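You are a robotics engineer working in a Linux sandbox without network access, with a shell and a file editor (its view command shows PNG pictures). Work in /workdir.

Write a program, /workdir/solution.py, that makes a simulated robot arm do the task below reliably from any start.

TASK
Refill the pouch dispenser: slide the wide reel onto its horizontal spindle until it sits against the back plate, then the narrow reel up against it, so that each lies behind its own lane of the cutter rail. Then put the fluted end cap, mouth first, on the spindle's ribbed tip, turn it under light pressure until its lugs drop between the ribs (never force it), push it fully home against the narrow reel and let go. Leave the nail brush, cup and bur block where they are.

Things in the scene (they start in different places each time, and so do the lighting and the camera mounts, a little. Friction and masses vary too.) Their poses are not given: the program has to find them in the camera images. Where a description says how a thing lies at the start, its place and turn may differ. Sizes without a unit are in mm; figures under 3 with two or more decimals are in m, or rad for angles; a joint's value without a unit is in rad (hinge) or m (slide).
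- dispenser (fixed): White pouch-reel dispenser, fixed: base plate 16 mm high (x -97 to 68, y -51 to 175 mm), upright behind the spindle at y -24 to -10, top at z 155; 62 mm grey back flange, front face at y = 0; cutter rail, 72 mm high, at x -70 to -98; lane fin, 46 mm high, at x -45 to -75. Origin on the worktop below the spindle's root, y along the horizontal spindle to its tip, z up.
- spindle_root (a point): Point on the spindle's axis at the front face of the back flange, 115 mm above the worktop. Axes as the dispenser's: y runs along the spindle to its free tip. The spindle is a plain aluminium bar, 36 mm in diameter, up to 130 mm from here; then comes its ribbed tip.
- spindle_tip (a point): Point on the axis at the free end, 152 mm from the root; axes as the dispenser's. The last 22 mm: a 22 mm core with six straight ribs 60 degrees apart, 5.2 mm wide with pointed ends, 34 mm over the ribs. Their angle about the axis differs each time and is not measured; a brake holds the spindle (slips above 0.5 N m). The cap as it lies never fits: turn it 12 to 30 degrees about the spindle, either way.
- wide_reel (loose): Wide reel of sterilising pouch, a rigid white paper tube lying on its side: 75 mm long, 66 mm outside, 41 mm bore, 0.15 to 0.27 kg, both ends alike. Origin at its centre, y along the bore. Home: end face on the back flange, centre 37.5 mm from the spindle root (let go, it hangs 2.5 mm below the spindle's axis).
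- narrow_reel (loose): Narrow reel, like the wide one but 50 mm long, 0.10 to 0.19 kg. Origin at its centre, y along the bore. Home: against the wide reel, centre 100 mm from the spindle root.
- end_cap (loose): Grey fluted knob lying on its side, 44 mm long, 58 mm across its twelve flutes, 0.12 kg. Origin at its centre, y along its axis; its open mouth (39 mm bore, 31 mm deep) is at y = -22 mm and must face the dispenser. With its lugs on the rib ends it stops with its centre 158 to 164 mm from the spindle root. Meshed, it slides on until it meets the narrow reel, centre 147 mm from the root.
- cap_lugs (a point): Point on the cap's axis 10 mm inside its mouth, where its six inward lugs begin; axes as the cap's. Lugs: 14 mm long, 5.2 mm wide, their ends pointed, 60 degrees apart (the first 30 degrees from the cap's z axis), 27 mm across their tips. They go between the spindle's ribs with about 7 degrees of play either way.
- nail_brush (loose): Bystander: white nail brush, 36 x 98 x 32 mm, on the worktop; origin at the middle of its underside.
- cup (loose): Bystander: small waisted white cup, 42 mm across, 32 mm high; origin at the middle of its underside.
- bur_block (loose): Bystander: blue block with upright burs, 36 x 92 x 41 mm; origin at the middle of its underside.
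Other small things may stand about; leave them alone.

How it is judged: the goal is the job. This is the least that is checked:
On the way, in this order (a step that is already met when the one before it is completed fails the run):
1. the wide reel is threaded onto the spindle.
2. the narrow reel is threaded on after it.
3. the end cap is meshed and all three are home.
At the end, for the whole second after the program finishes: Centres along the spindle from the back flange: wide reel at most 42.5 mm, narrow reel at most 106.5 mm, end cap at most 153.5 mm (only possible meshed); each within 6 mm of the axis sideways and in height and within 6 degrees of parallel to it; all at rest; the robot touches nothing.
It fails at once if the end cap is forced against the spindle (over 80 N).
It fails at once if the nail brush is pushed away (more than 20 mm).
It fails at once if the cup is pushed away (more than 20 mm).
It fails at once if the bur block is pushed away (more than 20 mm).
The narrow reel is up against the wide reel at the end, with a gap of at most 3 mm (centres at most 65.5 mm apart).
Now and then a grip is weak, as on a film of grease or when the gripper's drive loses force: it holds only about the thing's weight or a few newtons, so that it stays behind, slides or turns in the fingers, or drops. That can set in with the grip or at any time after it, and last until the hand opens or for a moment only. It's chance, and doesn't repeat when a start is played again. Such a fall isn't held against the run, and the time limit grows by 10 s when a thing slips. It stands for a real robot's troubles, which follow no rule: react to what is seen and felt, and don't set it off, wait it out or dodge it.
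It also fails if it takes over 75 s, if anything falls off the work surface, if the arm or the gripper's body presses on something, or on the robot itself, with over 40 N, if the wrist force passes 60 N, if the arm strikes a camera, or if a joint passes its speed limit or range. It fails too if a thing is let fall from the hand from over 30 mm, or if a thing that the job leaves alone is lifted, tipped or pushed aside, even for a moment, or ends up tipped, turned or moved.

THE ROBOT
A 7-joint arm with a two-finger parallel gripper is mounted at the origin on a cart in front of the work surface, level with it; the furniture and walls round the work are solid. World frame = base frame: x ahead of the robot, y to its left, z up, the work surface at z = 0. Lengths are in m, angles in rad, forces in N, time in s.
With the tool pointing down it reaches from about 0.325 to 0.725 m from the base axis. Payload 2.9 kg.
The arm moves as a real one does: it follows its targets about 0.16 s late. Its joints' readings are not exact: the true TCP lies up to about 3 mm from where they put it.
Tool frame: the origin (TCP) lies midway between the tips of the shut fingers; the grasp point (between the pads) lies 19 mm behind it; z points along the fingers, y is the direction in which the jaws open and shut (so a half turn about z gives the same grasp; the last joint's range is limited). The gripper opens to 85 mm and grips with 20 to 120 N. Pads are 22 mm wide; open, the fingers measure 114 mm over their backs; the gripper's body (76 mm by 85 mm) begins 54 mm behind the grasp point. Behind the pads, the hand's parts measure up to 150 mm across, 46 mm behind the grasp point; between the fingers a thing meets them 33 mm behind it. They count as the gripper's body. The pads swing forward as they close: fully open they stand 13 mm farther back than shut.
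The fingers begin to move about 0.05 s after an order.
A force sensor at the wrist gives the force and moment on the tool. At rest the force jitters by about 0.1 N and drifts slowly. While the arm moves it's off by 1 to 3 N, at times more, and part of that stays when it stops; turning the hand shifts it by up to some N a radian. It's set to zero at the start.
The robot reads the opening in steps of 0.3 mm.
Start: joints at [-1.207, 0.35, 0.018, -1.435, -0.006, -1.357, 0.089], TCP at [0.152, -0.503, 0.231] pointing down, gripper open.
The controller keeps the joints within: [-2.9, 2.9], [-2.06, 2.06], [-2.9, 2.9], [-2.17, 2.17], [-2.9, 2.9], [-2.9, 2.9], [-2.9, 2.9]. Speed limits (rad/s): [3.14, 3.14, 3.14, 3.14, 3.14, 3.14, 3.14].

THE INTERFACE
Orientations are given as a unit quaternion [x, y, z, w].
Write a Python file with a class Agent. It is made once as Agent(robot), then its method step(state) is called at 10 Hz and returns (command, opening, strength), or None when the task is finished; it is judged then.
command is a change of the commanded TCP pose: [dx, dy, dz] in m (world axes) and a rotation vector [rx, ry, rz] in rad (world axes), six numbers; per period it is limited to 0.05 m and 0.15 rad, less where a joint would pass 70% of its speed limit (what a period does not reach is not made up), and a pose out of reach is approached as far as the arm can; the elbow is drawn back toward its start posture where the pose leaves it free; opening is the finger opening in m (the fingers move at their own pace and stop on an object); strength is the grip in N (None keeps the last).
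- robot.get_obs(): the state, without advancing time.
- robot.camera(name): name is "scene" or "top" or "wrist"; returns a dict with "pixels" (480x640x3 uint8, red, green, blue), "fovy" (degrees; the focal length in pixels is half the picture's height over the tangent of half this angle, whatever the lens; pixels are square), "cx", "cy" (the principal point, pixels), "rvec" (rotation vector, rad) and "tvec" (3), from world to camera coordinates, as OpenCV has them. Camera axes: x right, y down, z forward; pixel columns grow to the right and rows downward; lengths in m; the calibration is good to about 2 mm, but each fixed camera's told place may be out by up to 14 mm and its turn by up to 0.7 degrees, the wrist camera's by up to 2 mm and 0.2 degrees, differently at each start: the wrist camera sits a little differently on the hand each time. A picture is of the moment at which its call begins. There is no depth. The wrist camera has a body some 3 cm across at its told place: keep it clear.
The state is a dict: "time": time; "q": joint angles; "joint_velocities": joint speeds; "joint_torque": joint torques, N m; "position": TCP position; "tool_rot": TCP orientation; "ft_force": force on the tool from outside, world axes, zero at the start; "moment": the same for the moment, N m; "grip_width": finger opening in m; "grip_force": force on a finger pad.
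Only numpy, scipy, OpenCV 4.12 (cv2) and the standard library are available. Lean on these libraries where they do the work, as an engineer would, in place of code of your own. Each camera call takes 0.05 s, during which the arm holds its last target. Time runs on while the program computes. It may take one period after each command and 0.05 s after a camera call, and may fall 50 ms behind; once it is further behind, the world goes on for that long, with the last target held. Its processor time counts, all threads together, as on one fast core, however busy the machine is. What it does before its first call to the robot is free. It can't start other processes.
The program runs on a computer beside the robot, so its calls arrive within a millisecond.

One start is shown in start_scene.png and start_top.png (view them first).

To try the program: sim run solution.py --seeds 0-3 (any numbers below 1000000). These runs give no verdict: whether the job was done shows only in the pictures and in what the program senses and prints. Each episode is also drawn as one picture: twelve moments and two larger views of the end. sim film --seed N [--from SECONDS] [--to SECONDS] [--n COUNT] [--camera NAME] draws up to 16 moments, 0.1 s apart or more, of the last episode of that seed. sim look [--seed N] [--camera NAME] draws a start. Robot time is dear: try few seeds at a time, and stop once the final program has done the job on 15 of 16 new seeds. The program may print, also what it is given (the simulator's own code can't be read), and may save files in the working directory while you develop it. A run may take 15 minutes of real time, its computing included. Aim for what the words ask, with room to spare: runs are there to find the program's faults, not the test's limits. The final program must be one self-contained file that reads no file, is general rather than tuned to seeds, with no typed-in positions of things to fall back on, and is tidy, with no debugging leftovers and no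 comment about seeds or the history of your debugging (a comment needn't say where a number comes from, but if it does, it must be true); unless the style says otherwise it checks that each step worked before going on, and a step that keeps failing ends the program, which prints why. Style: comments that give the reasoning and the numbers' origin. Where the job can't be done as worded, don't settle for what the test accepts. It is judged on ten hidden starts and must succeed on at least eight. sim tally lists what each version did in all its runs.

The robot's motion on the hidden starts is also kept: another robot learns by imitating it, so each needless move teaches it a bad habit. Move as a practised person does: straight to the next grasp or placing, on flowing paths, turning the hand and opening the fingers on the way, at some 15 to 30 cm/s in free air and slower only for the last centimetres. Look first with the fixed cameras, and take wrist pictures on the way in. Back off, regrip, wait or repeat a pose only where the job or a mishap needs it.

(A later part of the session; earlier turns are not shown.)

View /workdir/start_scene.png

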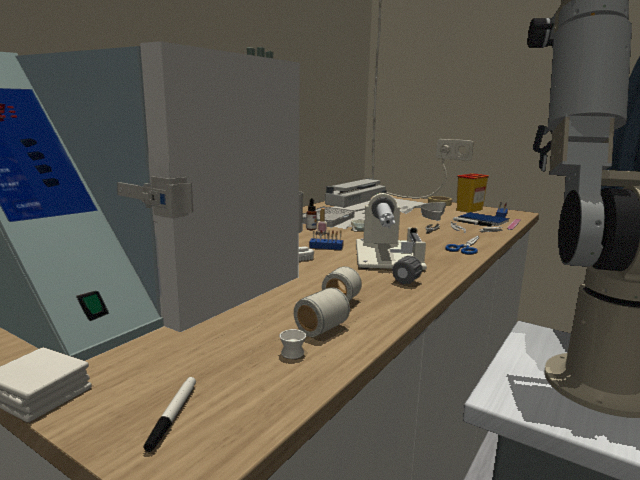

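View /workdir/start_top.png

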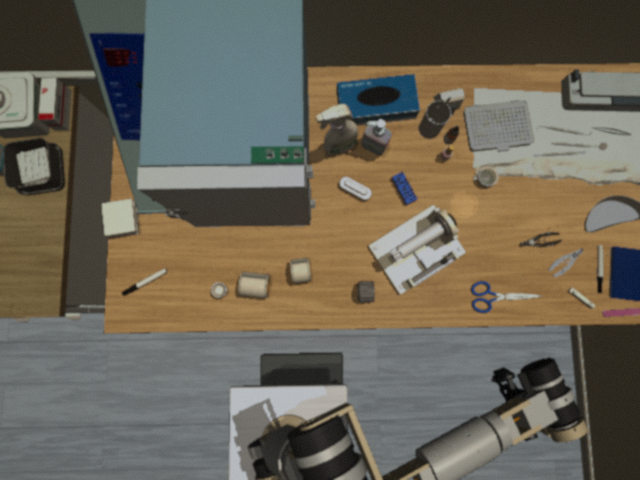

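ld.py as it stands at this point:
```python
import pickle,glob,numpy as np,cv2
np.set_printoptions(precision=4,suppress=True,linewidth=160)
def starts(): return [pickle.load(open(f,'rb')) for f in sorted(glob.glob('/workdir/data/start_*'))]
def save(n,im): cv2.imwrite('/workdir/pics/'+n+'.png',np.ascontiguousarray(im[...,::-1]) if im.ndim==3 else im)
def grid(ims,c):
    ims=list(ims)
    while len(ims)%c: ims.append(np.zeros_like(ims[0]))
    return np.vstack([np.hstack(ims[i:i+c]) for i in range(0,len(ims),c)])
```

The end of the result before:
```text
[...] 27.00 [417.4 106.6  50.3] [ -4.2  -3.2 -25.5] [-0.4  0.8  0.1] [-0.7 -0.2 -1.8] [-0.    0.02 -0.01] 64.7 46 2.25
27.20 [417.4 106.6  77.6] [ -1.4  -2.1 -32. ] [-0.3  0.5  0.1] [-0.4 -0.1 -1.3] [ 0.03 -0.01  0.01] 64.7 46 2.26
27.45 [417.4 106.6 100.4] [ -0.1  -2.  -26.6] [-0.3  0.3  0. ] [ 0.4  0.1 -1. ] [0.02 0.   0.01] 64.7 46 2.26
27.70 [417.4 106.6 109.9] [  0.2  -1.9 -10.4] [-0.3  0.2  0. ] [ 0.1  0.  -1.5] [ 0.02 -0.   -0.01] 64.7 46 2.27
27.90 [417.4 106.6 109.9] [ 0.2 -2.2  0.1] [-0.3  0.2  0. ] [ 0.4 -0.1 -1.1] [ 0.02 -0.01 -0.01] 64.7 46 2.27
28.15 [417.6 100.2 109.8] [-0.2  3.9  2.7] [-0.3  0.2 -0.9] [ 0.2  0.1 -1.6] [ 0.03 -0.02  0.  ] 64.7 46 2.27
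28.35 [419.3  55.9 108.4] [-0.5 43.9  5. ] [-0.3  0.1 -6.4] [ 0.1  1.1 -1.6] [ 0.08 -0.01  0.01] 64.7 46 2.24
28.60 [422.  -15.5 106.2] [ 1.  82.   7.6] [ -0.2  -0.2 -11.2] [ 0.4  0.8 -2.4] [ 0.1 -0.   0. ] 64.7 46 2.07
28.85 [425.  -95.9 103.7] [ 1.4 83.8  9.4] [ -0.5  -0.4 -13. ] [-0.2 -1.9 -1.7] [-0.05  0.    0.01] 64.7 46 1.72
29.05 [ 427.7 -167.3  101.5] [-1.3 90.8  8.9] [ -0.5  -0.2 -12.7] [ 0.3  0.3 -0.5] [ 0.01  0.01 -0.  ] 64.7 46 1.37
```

```bash
cd /workdir; python3 - <<'E'
from ld import *
log,ims=pickle.load(open('data/e1.pkl','rb'))
save('a',grid([ims[i][1]['pixels'] for i in (4,6,7,8,10,12,15,18,21,23,26,29)],3))
save('b',grid([ims[i][1]['pixels'] for i in (33,36,39,46,49,54,61,67,70)],3))
for s,p,q,op in log[370:470:3]:
    print('%.2f'%s['time'],((s['position']-p)*1000).round(1),s['ft_force'].round(1),s['moment'].round(2),round(s['grip_width']*1000,1),round(s['grip_force']),s['q'].round(2))
E
```

View /workdir/pics/a.png

View /workdir/pics/b.png

```text
41.15 [ 0.3 -2.1  3.1] [-0.   0.3  0.3] [ 0.02 -0.   -0.  ] 84.9 0 [-0.24  0.53 -0.07 -1.79  0.04 -0.82  1.24]
41.50 [ 0.2 -2.2  2.7] [ 0.2  0.3 -0. ] [0.02 0.   0.01] 79.3 0 [-0.25  0.53 -0.07 -1.79  0.04 -0.82  1.24]
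41.85 [ 0.5 -2.7  2.7] [-0.3  0.1  5.1] [ 0.01 -0.04  0.  ] 56.7 45 [-0.25  0.53 -0.07 -1.79  0.04 -0.82  1.24]
42.20 [ 0.5 -2.7  2.7] [-0.1  0.5  7.8] [ 0.08 -0.    0.  ] 56.7 45 [-0.25  0.53 -0.06 -1.79  0.03 -0.82  1.25]
42.55 [ 0.5 -2.7  0.1] [-0.1  0.5  9.3] [0.08 0.   0.01] 56.7 45 [-0.25  0.53 -0.06 -1.79  0.03 -0.82  1.25]
42.90 [ -3.1  -1.2 -25.6] [ 0.3  0.6 -2. ] [-0.   -0.02  0.01] 56.7 44 [-0.25  0.52 -0.06 -1.79  0.03 -0.84  1.25]
43.25 [ -0.3  -2.3 -27.4] [ 0.2  0.1 -1.3] [ 0.01 -0.02  0.02] 56.7 44 [-0.25  0.46 -0.06 -1.76  0.03 -0.92  1.25]
43.60 [  0.2  -2.7 -10.1] [ 0.2  0.1 -1.4] [ 0.01  0.   -0.01] 56.7 44 [-0.25  0.41 -0.06 -1.72  0.02 -1.01  1.25]
43.95 [ 0.1 -2.1  2.1] [ 0.1  0.  -1.2] [-0.01 -0.   -0.01] 56.7 44 [-0.25  0.39 -0.06 -1.71  0.02 -1.04  1.25]
44.25 [4.6 3.5 4.4] [ 0.4  0.1 -1.3] [-0.01 -0.01 -0.  ] 56.7 44 [-0.25  0.39 -0.05 -1.71  0.02 -1.04  1.25]
44.60 [9.5 6.8 7.3] [ 0.5 -0.2 -0.7] [ 0.02 -0.    0.01] 56.7 44 [-0.28  0.39 -0.04 -1.72  0.01 -1.03  1.15]
44.95 [9.4 6.5 7.3] [ 0.5  0.6 -2. ] [ 0.03 -0.02  0.01] 56.7 44 [-0.33  0.38 -0.02 -1.74  0.   -1.02  0.97]
45.30 [4.8 0.3 5.7] [-0.6  0.5 -1.4] [0.01 0.01 0.  ] 56.7 44 [-0.37  0.37 -0.   -1.75 -0.   -1.01  0.81]
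45.65 [-0.4 -4.9  3.4] [-0.5 -0.1 -1.3] [-0.03  0.04 -0.  ] 56.7 44 [-0.38  0.37 -0.   -1.76 -0.01 -1.    0.75]
46.00 [ 0.5 -2.4  3.3] [-0.1  0.4 -1.2] [0.02 0.01 0.  ] 56.7 44 [-0.37  0.37 -0.   -1.76 -0.01 -1.    0.75]
46.40 [ 0.2 -1.4  1.8] [-0.   0.5 -1.6] [0.01 0.01 0.01] 56.7 44 [-0.37  0.37 -0.01 -1.77  0.01 -0.99  0.74]
46.75 [-2.3 -2.2  1.3] [-0.3  0.4 -0.9] [-0.03  0.08  0.  ] 56.7 44 [-0.43  0.34 -0.   -1.81  0.1  -0.93  0.63]
47.10 [-2.8 -1.2  0.9] [-0.3  0.4 -0.4] [-0.12  0.24  0.01] 56.7 44 [-0.56  0.29  0.03 -1.88  0.33 -0.83  0.38]
47.45 [-5.  -4.   0.6] [-0.3  0.5 -1. ] [-0.16  0.41  0.02] 56.7 44 [-0.75  0.27  0.07 -1.95  0.63 -0.79  0.02]
47.80 [ -5.8 -11.4   3.3] [-0.1  0.2 -1.2] [-0.23  0.51  0.  ] 56.7 44 [-0.89  0.29  0.1  -1.99  0.88 -0.82 -0.28]
48.15 [-2.3 -7.   3.5] [-0.3 -0.  -1.1] [-0.24  0.53  0.  ] 56.7 44 [-0.93  0.31  0.1  -2.    0.97 -0.84 -0.38]
48.55 [0.8 1.1 1.7] [-0.8  0.8 -0.2] [-0.2   0.49  0.05] 56.7 44 [-0.92  0.31  0.11 -2.    0.97 -0.85 -0.37]
48.90 [-0.9  5.4 -3.1] [-0.2 -0.1 -1.1] [-0.23  0.44  0.01] 56.7 44 [-0.8   0.29  0.08 -1.97  0.77 -0.81 -0.12]
49.25 [ 0.9  8.1 -0.9] [-0.4 -0.1 -1. ] [-0.16  0.25 -0.01] 56.7 44 [-0.57  0.29  0.03 -1.89  0.38 -0.83  0.33]
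49.60 [ 2.5 11.5 -1. ] [-0.2  1.1 -0.2] [-0.03  0.02 -0.  ] 56.7 44 [-0.37  0.37 -0.02 -1.77  0.05 -0.99  0.71]
49.95 [ 3.  11.3 -1.4] [-0.3  0.7 -1.1] [ 0.08 -0.17 -0.02] 56.7 44 [-0.25  0.47 -0.03 -1.66 -0.12 -1.17  0.89]
50.30 [0.9 2.  1.4] [ 0.1  0.1 -1.4] [ 0.1  -0.22 -0.  ] 56.7 44 [-0.23  0.52 -0.04 -1.62 -0.18 -1.24  0.93]
50.70 [-0.3 -1.7  2.6] [-0.   0.3 -1.1] [ 0.13 -0.23 -0.  ] 56.7 44 [-0.23  0.52 -0.05 -1.62 -0.19 -1.24  0.93]
51.05 [ 0.1 -2.8  2.1] [-0.3  0.3 -1.1] [ 0.13 -0.2   0.  ] 56.7 44 [-0.24  0.5  -0.05 -1.63 -0.16 -1.21  0.91]
51.40 [-1.2 -3.5  3. ] [-0.2  0.1 -1.2] [ 0.08 -0.13  0.  ] 56.7 44 [-0.27  0.46 -0.05 -1.67 -0.12 -1.14  0.87]
51.75 [-1.2 -3.4  2.9] [-0.2  0.  -1.2] [ 0.05 -0.07  0.01] 56.7 44 [-0.31  0.42 -0.04 -1.72 -0.06 -1.07  0.81]
52.10 [-0.4 -2.6  2.8] [-0.2  0.2 -1.3] [ 0.01 -0.   -0.01] 56.7 44 [-0.34  0.39 -0.04 -1.75 -0.01 -1.02  0.76]
52.45 [ 0.1 -2.4  2.7] [-0.2 -0.1 -1.2] [0. 0. 0.] 56.7 44 [-0.35  0.38 -0.04 -1.76  0.01 -1.    0.74]
52.85 [-3.6 -6.9  1.1] [ 0.3  0.1 -1.2] [0.   0.01 0.01] 56.7 44 [-0.35  0.38 -0.04 -1.76  0.01 -1.    0.74]
```

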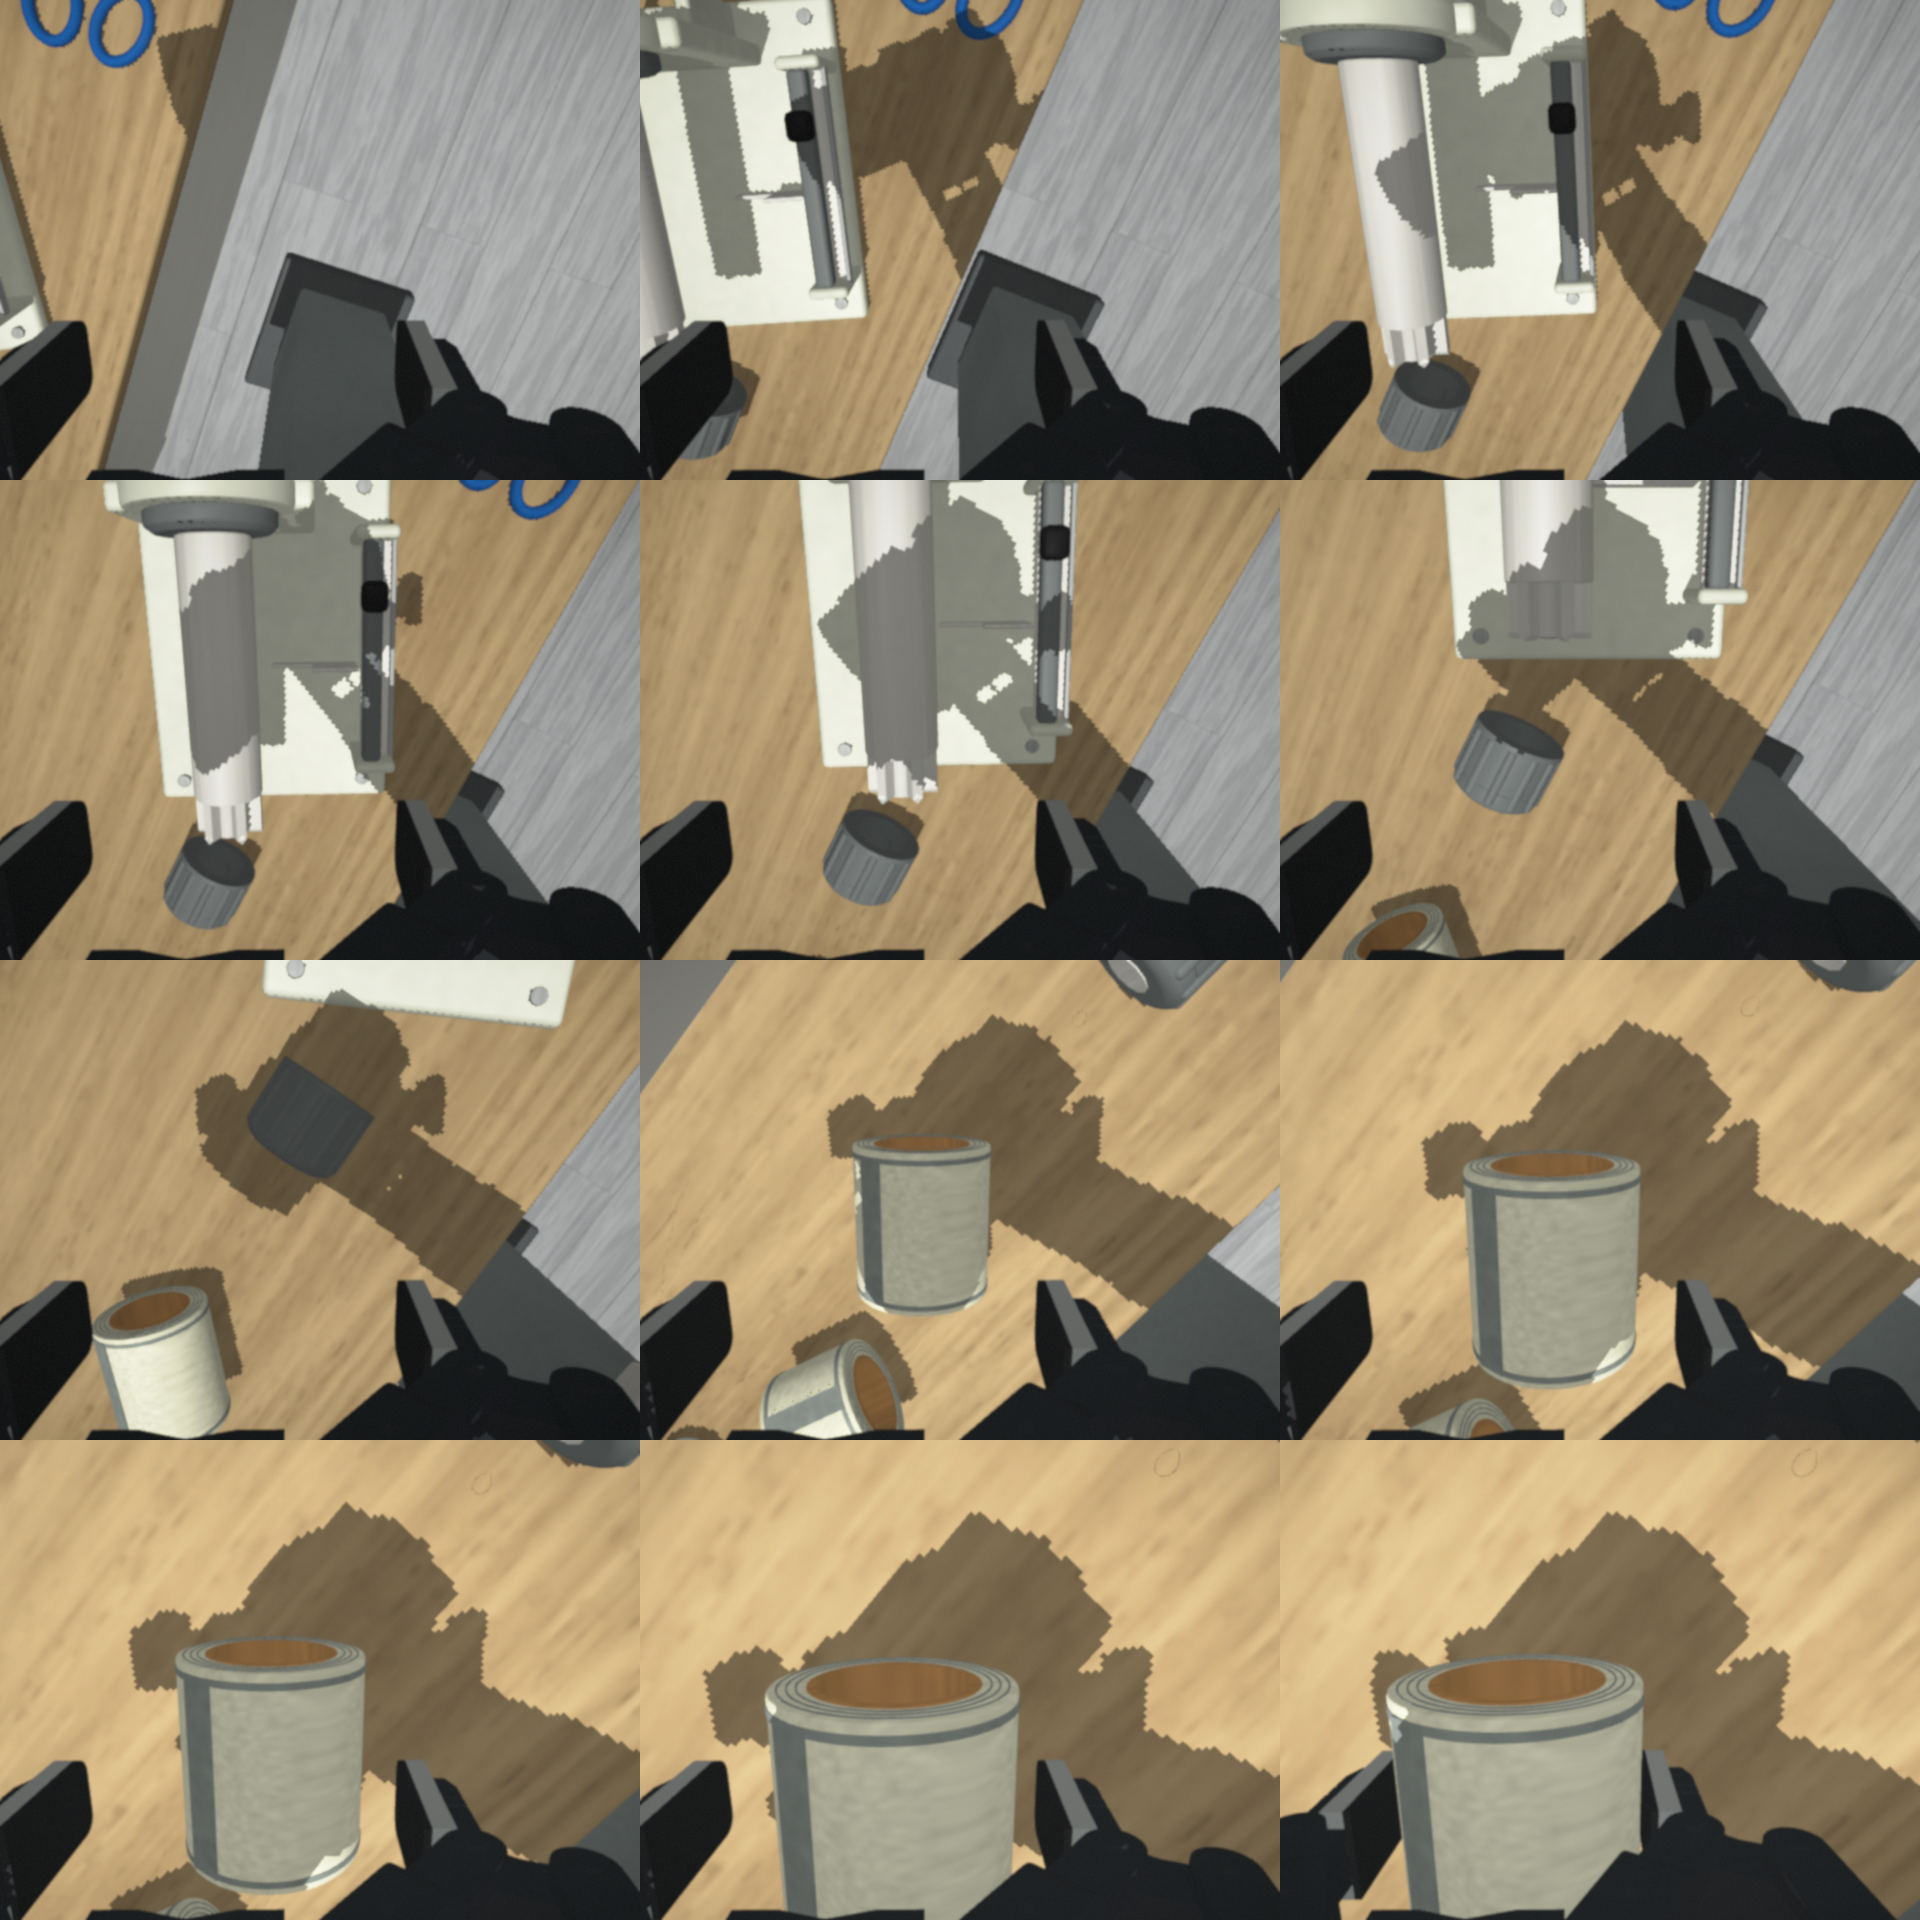

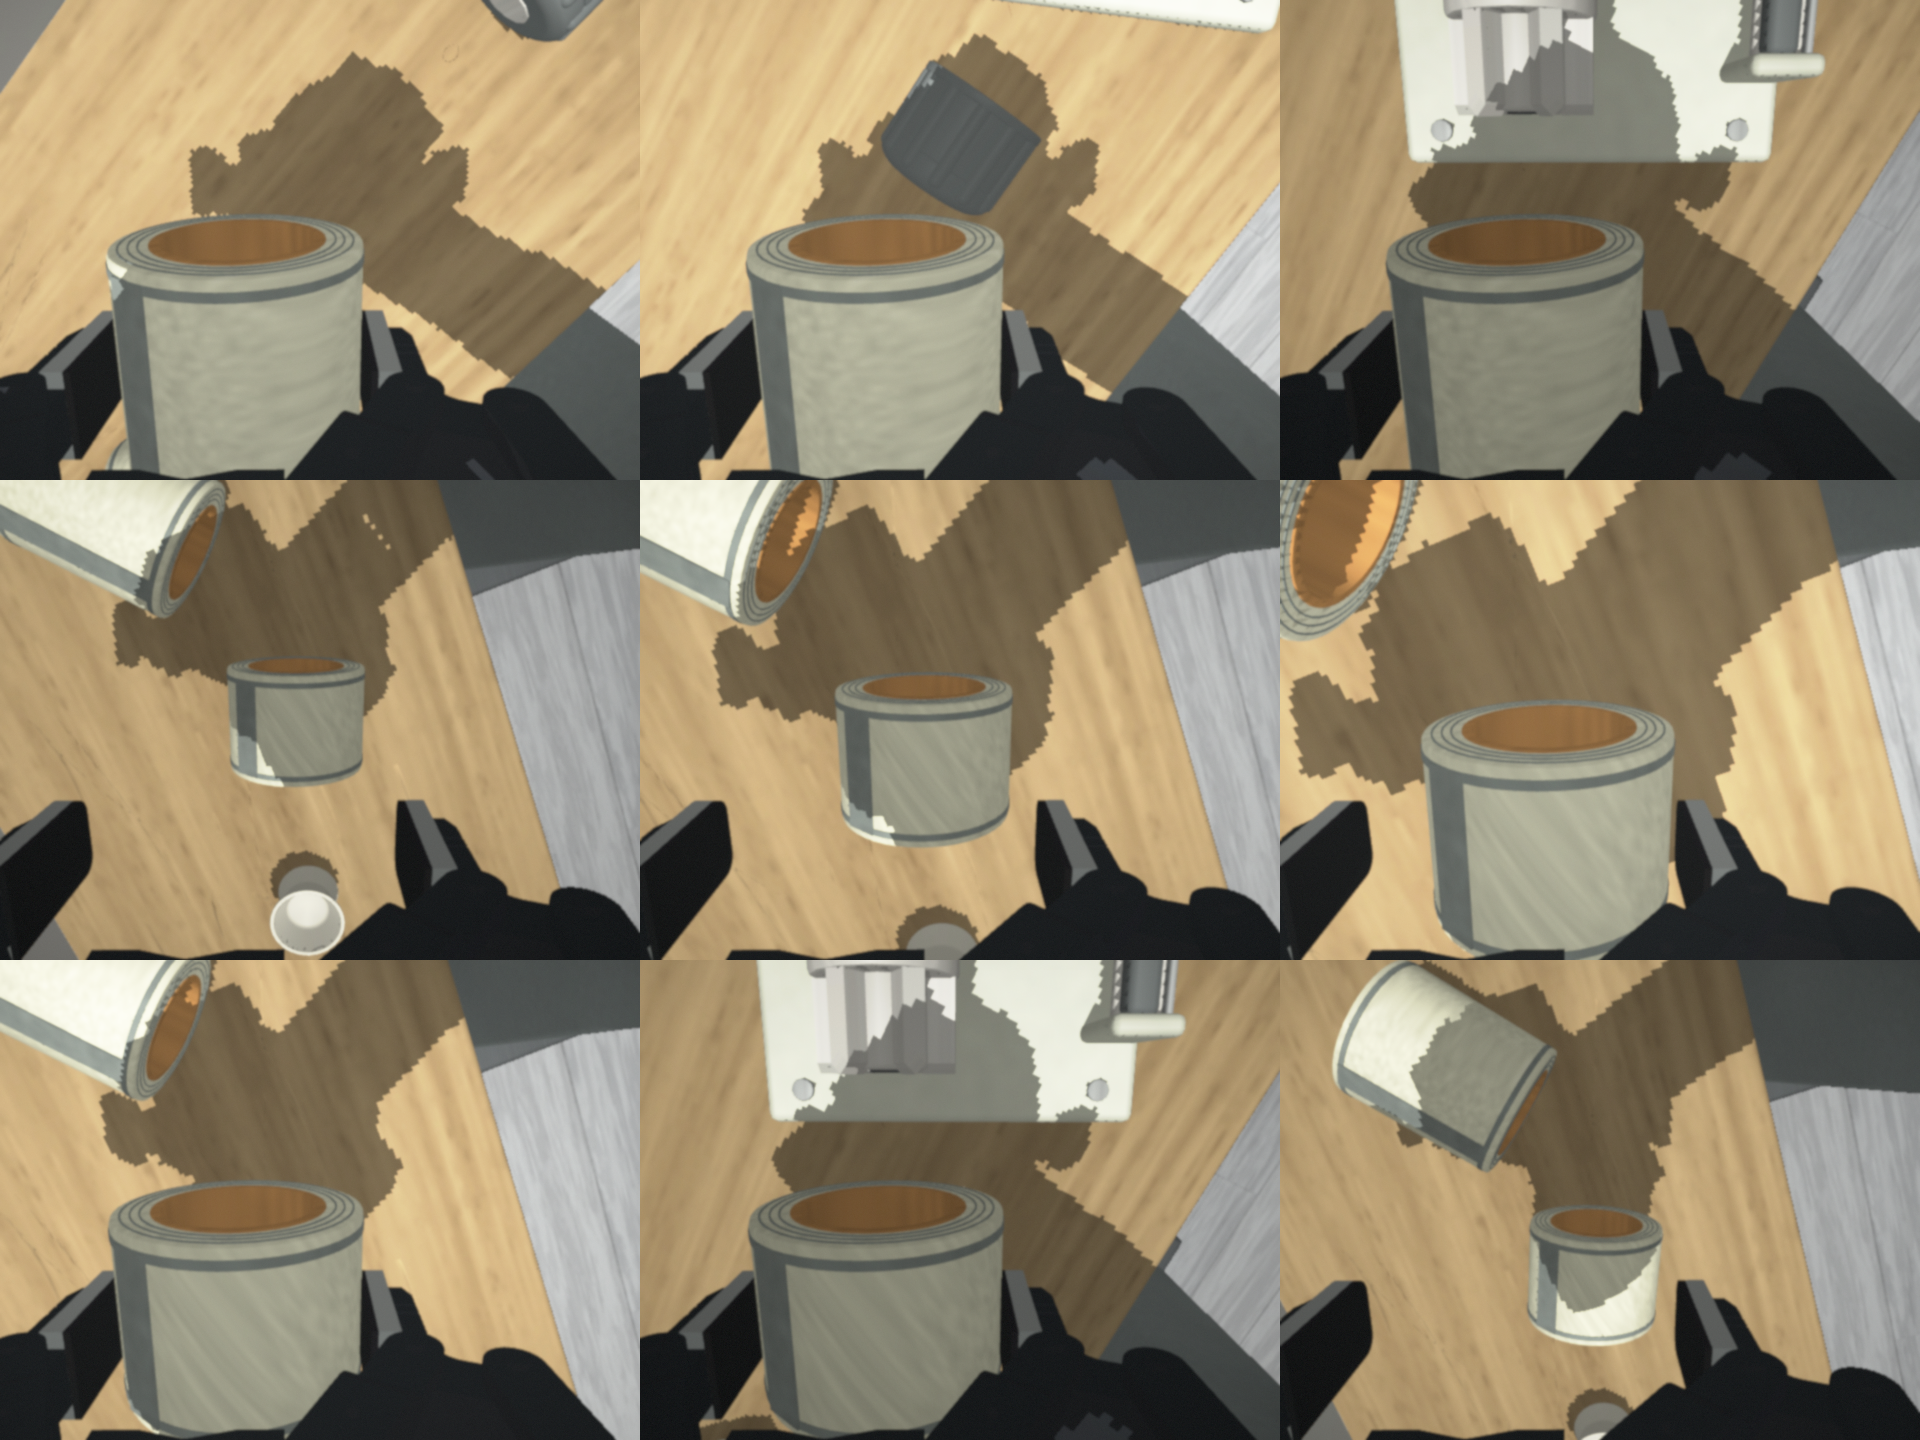

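```bash
cd /workdir; cat > t3.py <<'E'
from ld import *
from scipy.spatial.transform import Rotation as R
from scipy.optimize import least_squares
log,ims=pickle.load(open('data/e1.pkl','rb'))
# straightness of long colour edges
def edgepts(im,p0,p1,n=40,reach=8):
    p0,p1=np.array(p0,float),np.array(p1,float);t=(p1-p0)/np.linalg.norm(p1-p0);nn=np.array([-t[1],t[0]])
    P=p0+np.linspace(0,1,n)[:,None]*(p1-p0);s=np.arange(-reach,reach+.1,.5)
    f=im.astype(np.float32)
    pr=sum(cv2.remap(f,*[(P[:,k,None]+s*nn[k]+d*t[k]).astype(np.float32) for k in(0,1)],cv2.INTER_LINEAR) for d in(-2,-1,0,1,2))/5
    c=np.log((pr[...,0]+4)/(pr[...,2]+4));g=np.abs(c[:,4:]-c[:,:-4]);i=g.argmax(1)
    w=np.where(np.abs(np.arange(g.shape[1])-i[:,None])<=4,g,0);off=(w*s[2:-2]).sum(1)/w.sum(1)
    u=np.linspace(-1,1,n);return off,np.polyfit(u,off,2)
print(edgepts(ims[10][1]['pixels'],(160,5),(183,275)))
print(edgepts(ims[39][1]['pixels'],(140,162),(480,161)))
print(edgepts(ims[4][1]['pixels'],(250,5),(108,465)))
print(edgepts(ims[49][1]['pixels'],(500,85),(600,400)))
print(edgepts(ims[0][1]['pixels'],(115,331),(500,327),reach=10))
save('a',grid([cv2.resize(ims[39][1]['pixels'][0:200,100:400],None,fx=3,fy=3),cv2.resize(ims[39][1]['pixels'][180:380,90:390],None,fx=3,fy=3),cv2.resize(ims[12][1]['pixels'][180:380,100:400],None,fx=3,fy=3),cv2.resize(ims[36][1]['pixels'][30:230,180:480],None,fx=3,fy=3)],2))
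E
python3 t3.py
```

View /workdir/pics/a.png

```text
(array([1.9293, 1.9793, 1.9075, 1.93  , 1.9481, 1.978 , 2.2017, 1.9622, 2.0052, 1.9166, 1.9032, 1.7071, 1.8389, 1.8908, 1.8584, 1.8613, 1.679 , 1.8277, 1.6705,
       1.8075, 1.8692, 1.8702, 1.8463, 1.8758, 1.8498, 1.8681, 1.8649, 1.8479, 1.9221, 1.8442, 1.943 , 1.861 , 1.8073, 1.6302, 1.8071, 1.8459, 1.8549, 1.8632,
       1.9025, 1.8616]), array([ 0.0968, -0.0644,  1.837 ]))
(array([0.239 , 0.2531, 0.8033, 0.7527, 0.7746, 0.5716, 0.7936, 0.841 , 0.5175, 0.4515, 0.4776, 0.5878, 0.5756, 0.5296, 0.5947, 0.5999, 0.5954, 0.6685, 0.6973,
       0.6922, 0.762 , 0.7246, 0.7771, 0.7515, 0.9314, 0.9904, 1.0013, 1.0153, 1.0228, 0.9336, 1.3834, 1.4309, 0.9998, 1.0169, 0.945 , 0.9803, 0.2801, 0.858 ,
       0.9367, 0.8941]), array([-0.0887,  0.2613,  0.7974]))
(array([-0.1071, -0.8342, -0.9512,  3.7213, -5.833 , -5.993 , -5.4396, -2.8454,  5.8406, -5.9281,  3.2016, -6.3879,  2.0619, -5.9666,  6.3752, -6.3872,  5.863 ,
       -0.2295,  0.2082,  5.9483, -1.9842,  6.7081,  6.632 ,  6.6979,  6.5791,  6.5966,  6.5645,  6.4305,  6.3468,  6.2698,  6.0767,  5.8482,  5.6305,  5.3753,
        4.9544,  4.6015,  4.2725,  3.9224,  3.4944,  3.0987]), array([-2.3354,  4.6557,  3.0792]))
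(array([ 4.4725,  4.7066,  4.993 ,  5.7862,  5.8926,  6.0573,  6.1254,  6.2769,  6.3533,  6.4041,  6.4713,  6.5129,  6.5542,  6.6387,  6.6232,  6.7423,  6.6478,
        6.7282,  6.6187,  6.5376,  6.6669,  6.7533,  0.3835,  0.3335, -1.4968, -1.2353,  6.6657,  0.4653, -5.2996,  6.0875,  5.4929,  5.3868, -0.0375,  5.5491,
        3.3649, -4.8193,  3.3446, -3.5365,  4.5093, -5.9607]), array([-2.9627, -3.5731,  4.9322]))
(array([ 0.7884,  0.8738,  1.5159,  1.6021,  1.7703,  1.8782,  1.9844,  2.107 ,  2.4739,  2.4903,  2.7004,  2.8596,  2.9439,  3.0225,  3.0839,  3.2424,  3.3634,
        3.5138,  4.173 ,  4.2801,  4.5121,  4.6356,  4.7012,  4.9736,  5.249 ,  5.3053,  5.3759,  5.4343,  5.5147,  5.7065,  5.801 ,  5.9365,  5.9657,  6.6476,
        6.7596,  7.0417,  7.0917,  7.1529, -7.1783, -7.8772]), array([-4.5752,  1.1901,  5.0887]))
```

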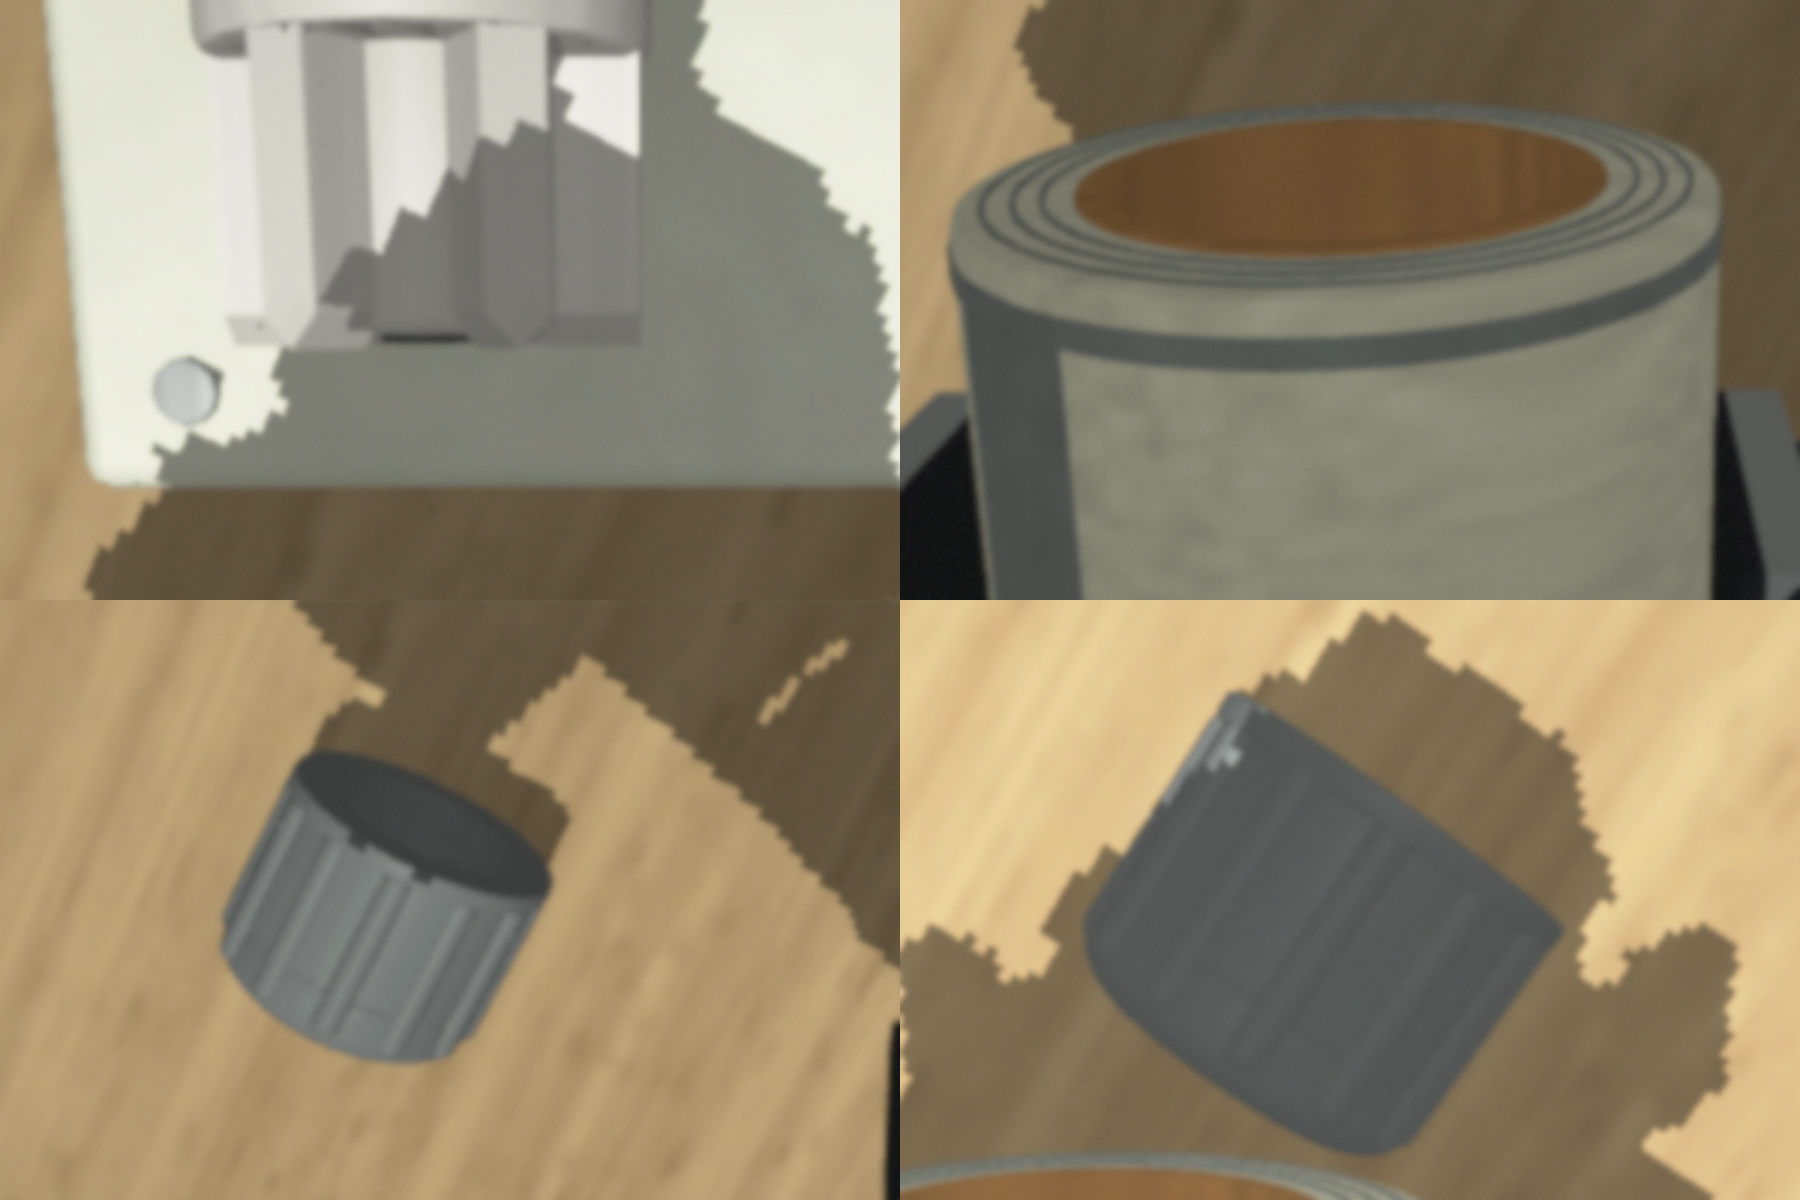

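```bash
cd /workdir; cat > t4.py <<'E'
from ld import *
from scipy.spatial.transform import Rotation as R
from scipy.optimize import least_squares
log,ims=pickle.load(open('data/e1.pkl','rb'))
q=np.array([l[0]['q'] for l in log]);p=np.array([l[0]['position'] for l in log]);z=R.from_quat([l[0]['tool_rot'] for l in log]).as_matrix()[:,:,2]
def res(x):
    w=p-x[0]*z-[0,0,x[1]];return np.linalg.norm(w,axis=1)-np.sqrt(x[2]+x[3]*np.cos(q[:,3])+x[4]*np.sin(q[:,3]))
s=least_squares(res,[.3,.3,.3,.3,0]);print(s.x,np.abs(s.fun).max());x=s.x
print('min d',np.sqrt(x[2]+x[3]*np.cos(-2.17)+x[4]*np.sin(-2.17)))
for tip,a in(((.46,-.28),25),((.44,-.19),28),((.42,-.2),45),((.42,-.17),25)):
  ex=np.array([np.cos(np.radians(a)),np.sin(np.radians(a)),0])
  o=[]
  for t in(0,20,30,40,45,50):
    t=np.radians(t);up=-ex*np.sin(t)+[0,0,np.cos(t)];w=np.r_[tip,.115]+(x[0]-.015)*up-[0,0,x[1]]
    d=np.linalg.norm(w);qq=np.linspace(-3,-1,400);o.append(qq[np.argmin(abs(np.sqrt(abs(x[2]+x[3]*np.cos(qq)+x[4]*np.sin(qq)))-d))])
  print(tip,a,np.round(o,2))
E
python3 t4.py; sim film --seed 0 --from 47.9 --to 50.6 --n 4 --camera top;  sim film --seed 0 --from 40 --to 48.3 --n 6 --camera wrist
```

```text
[0.2294 0.1528 0.4103 0.3501 0.0838] 0.013643756057117762
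min d 0.37907648519249093
(0.46, -0.28) 25 [-1.59 -1.71 -1.77 -1.82 -1.84 -1.86]
(0.44, -0.19) 28 [-1.76 -1.9  -1.96 -2.02 -2.05 -2.07]
(0.42, -0.2) 45 [-1.81 -1.87 -1.91 -1.93 -1.94 -1.95]
(0.42, -0.17) 25 [-1.84 -1.99 -2.06 -2.12 -2.15 -2.18]
picture: /workdir/pics/part_0_0.png
picture: /workdir/pics/part_1_0.png
```

View /workdir/pics/part_0_0.png

View /workdir/pics/part_1_0.png

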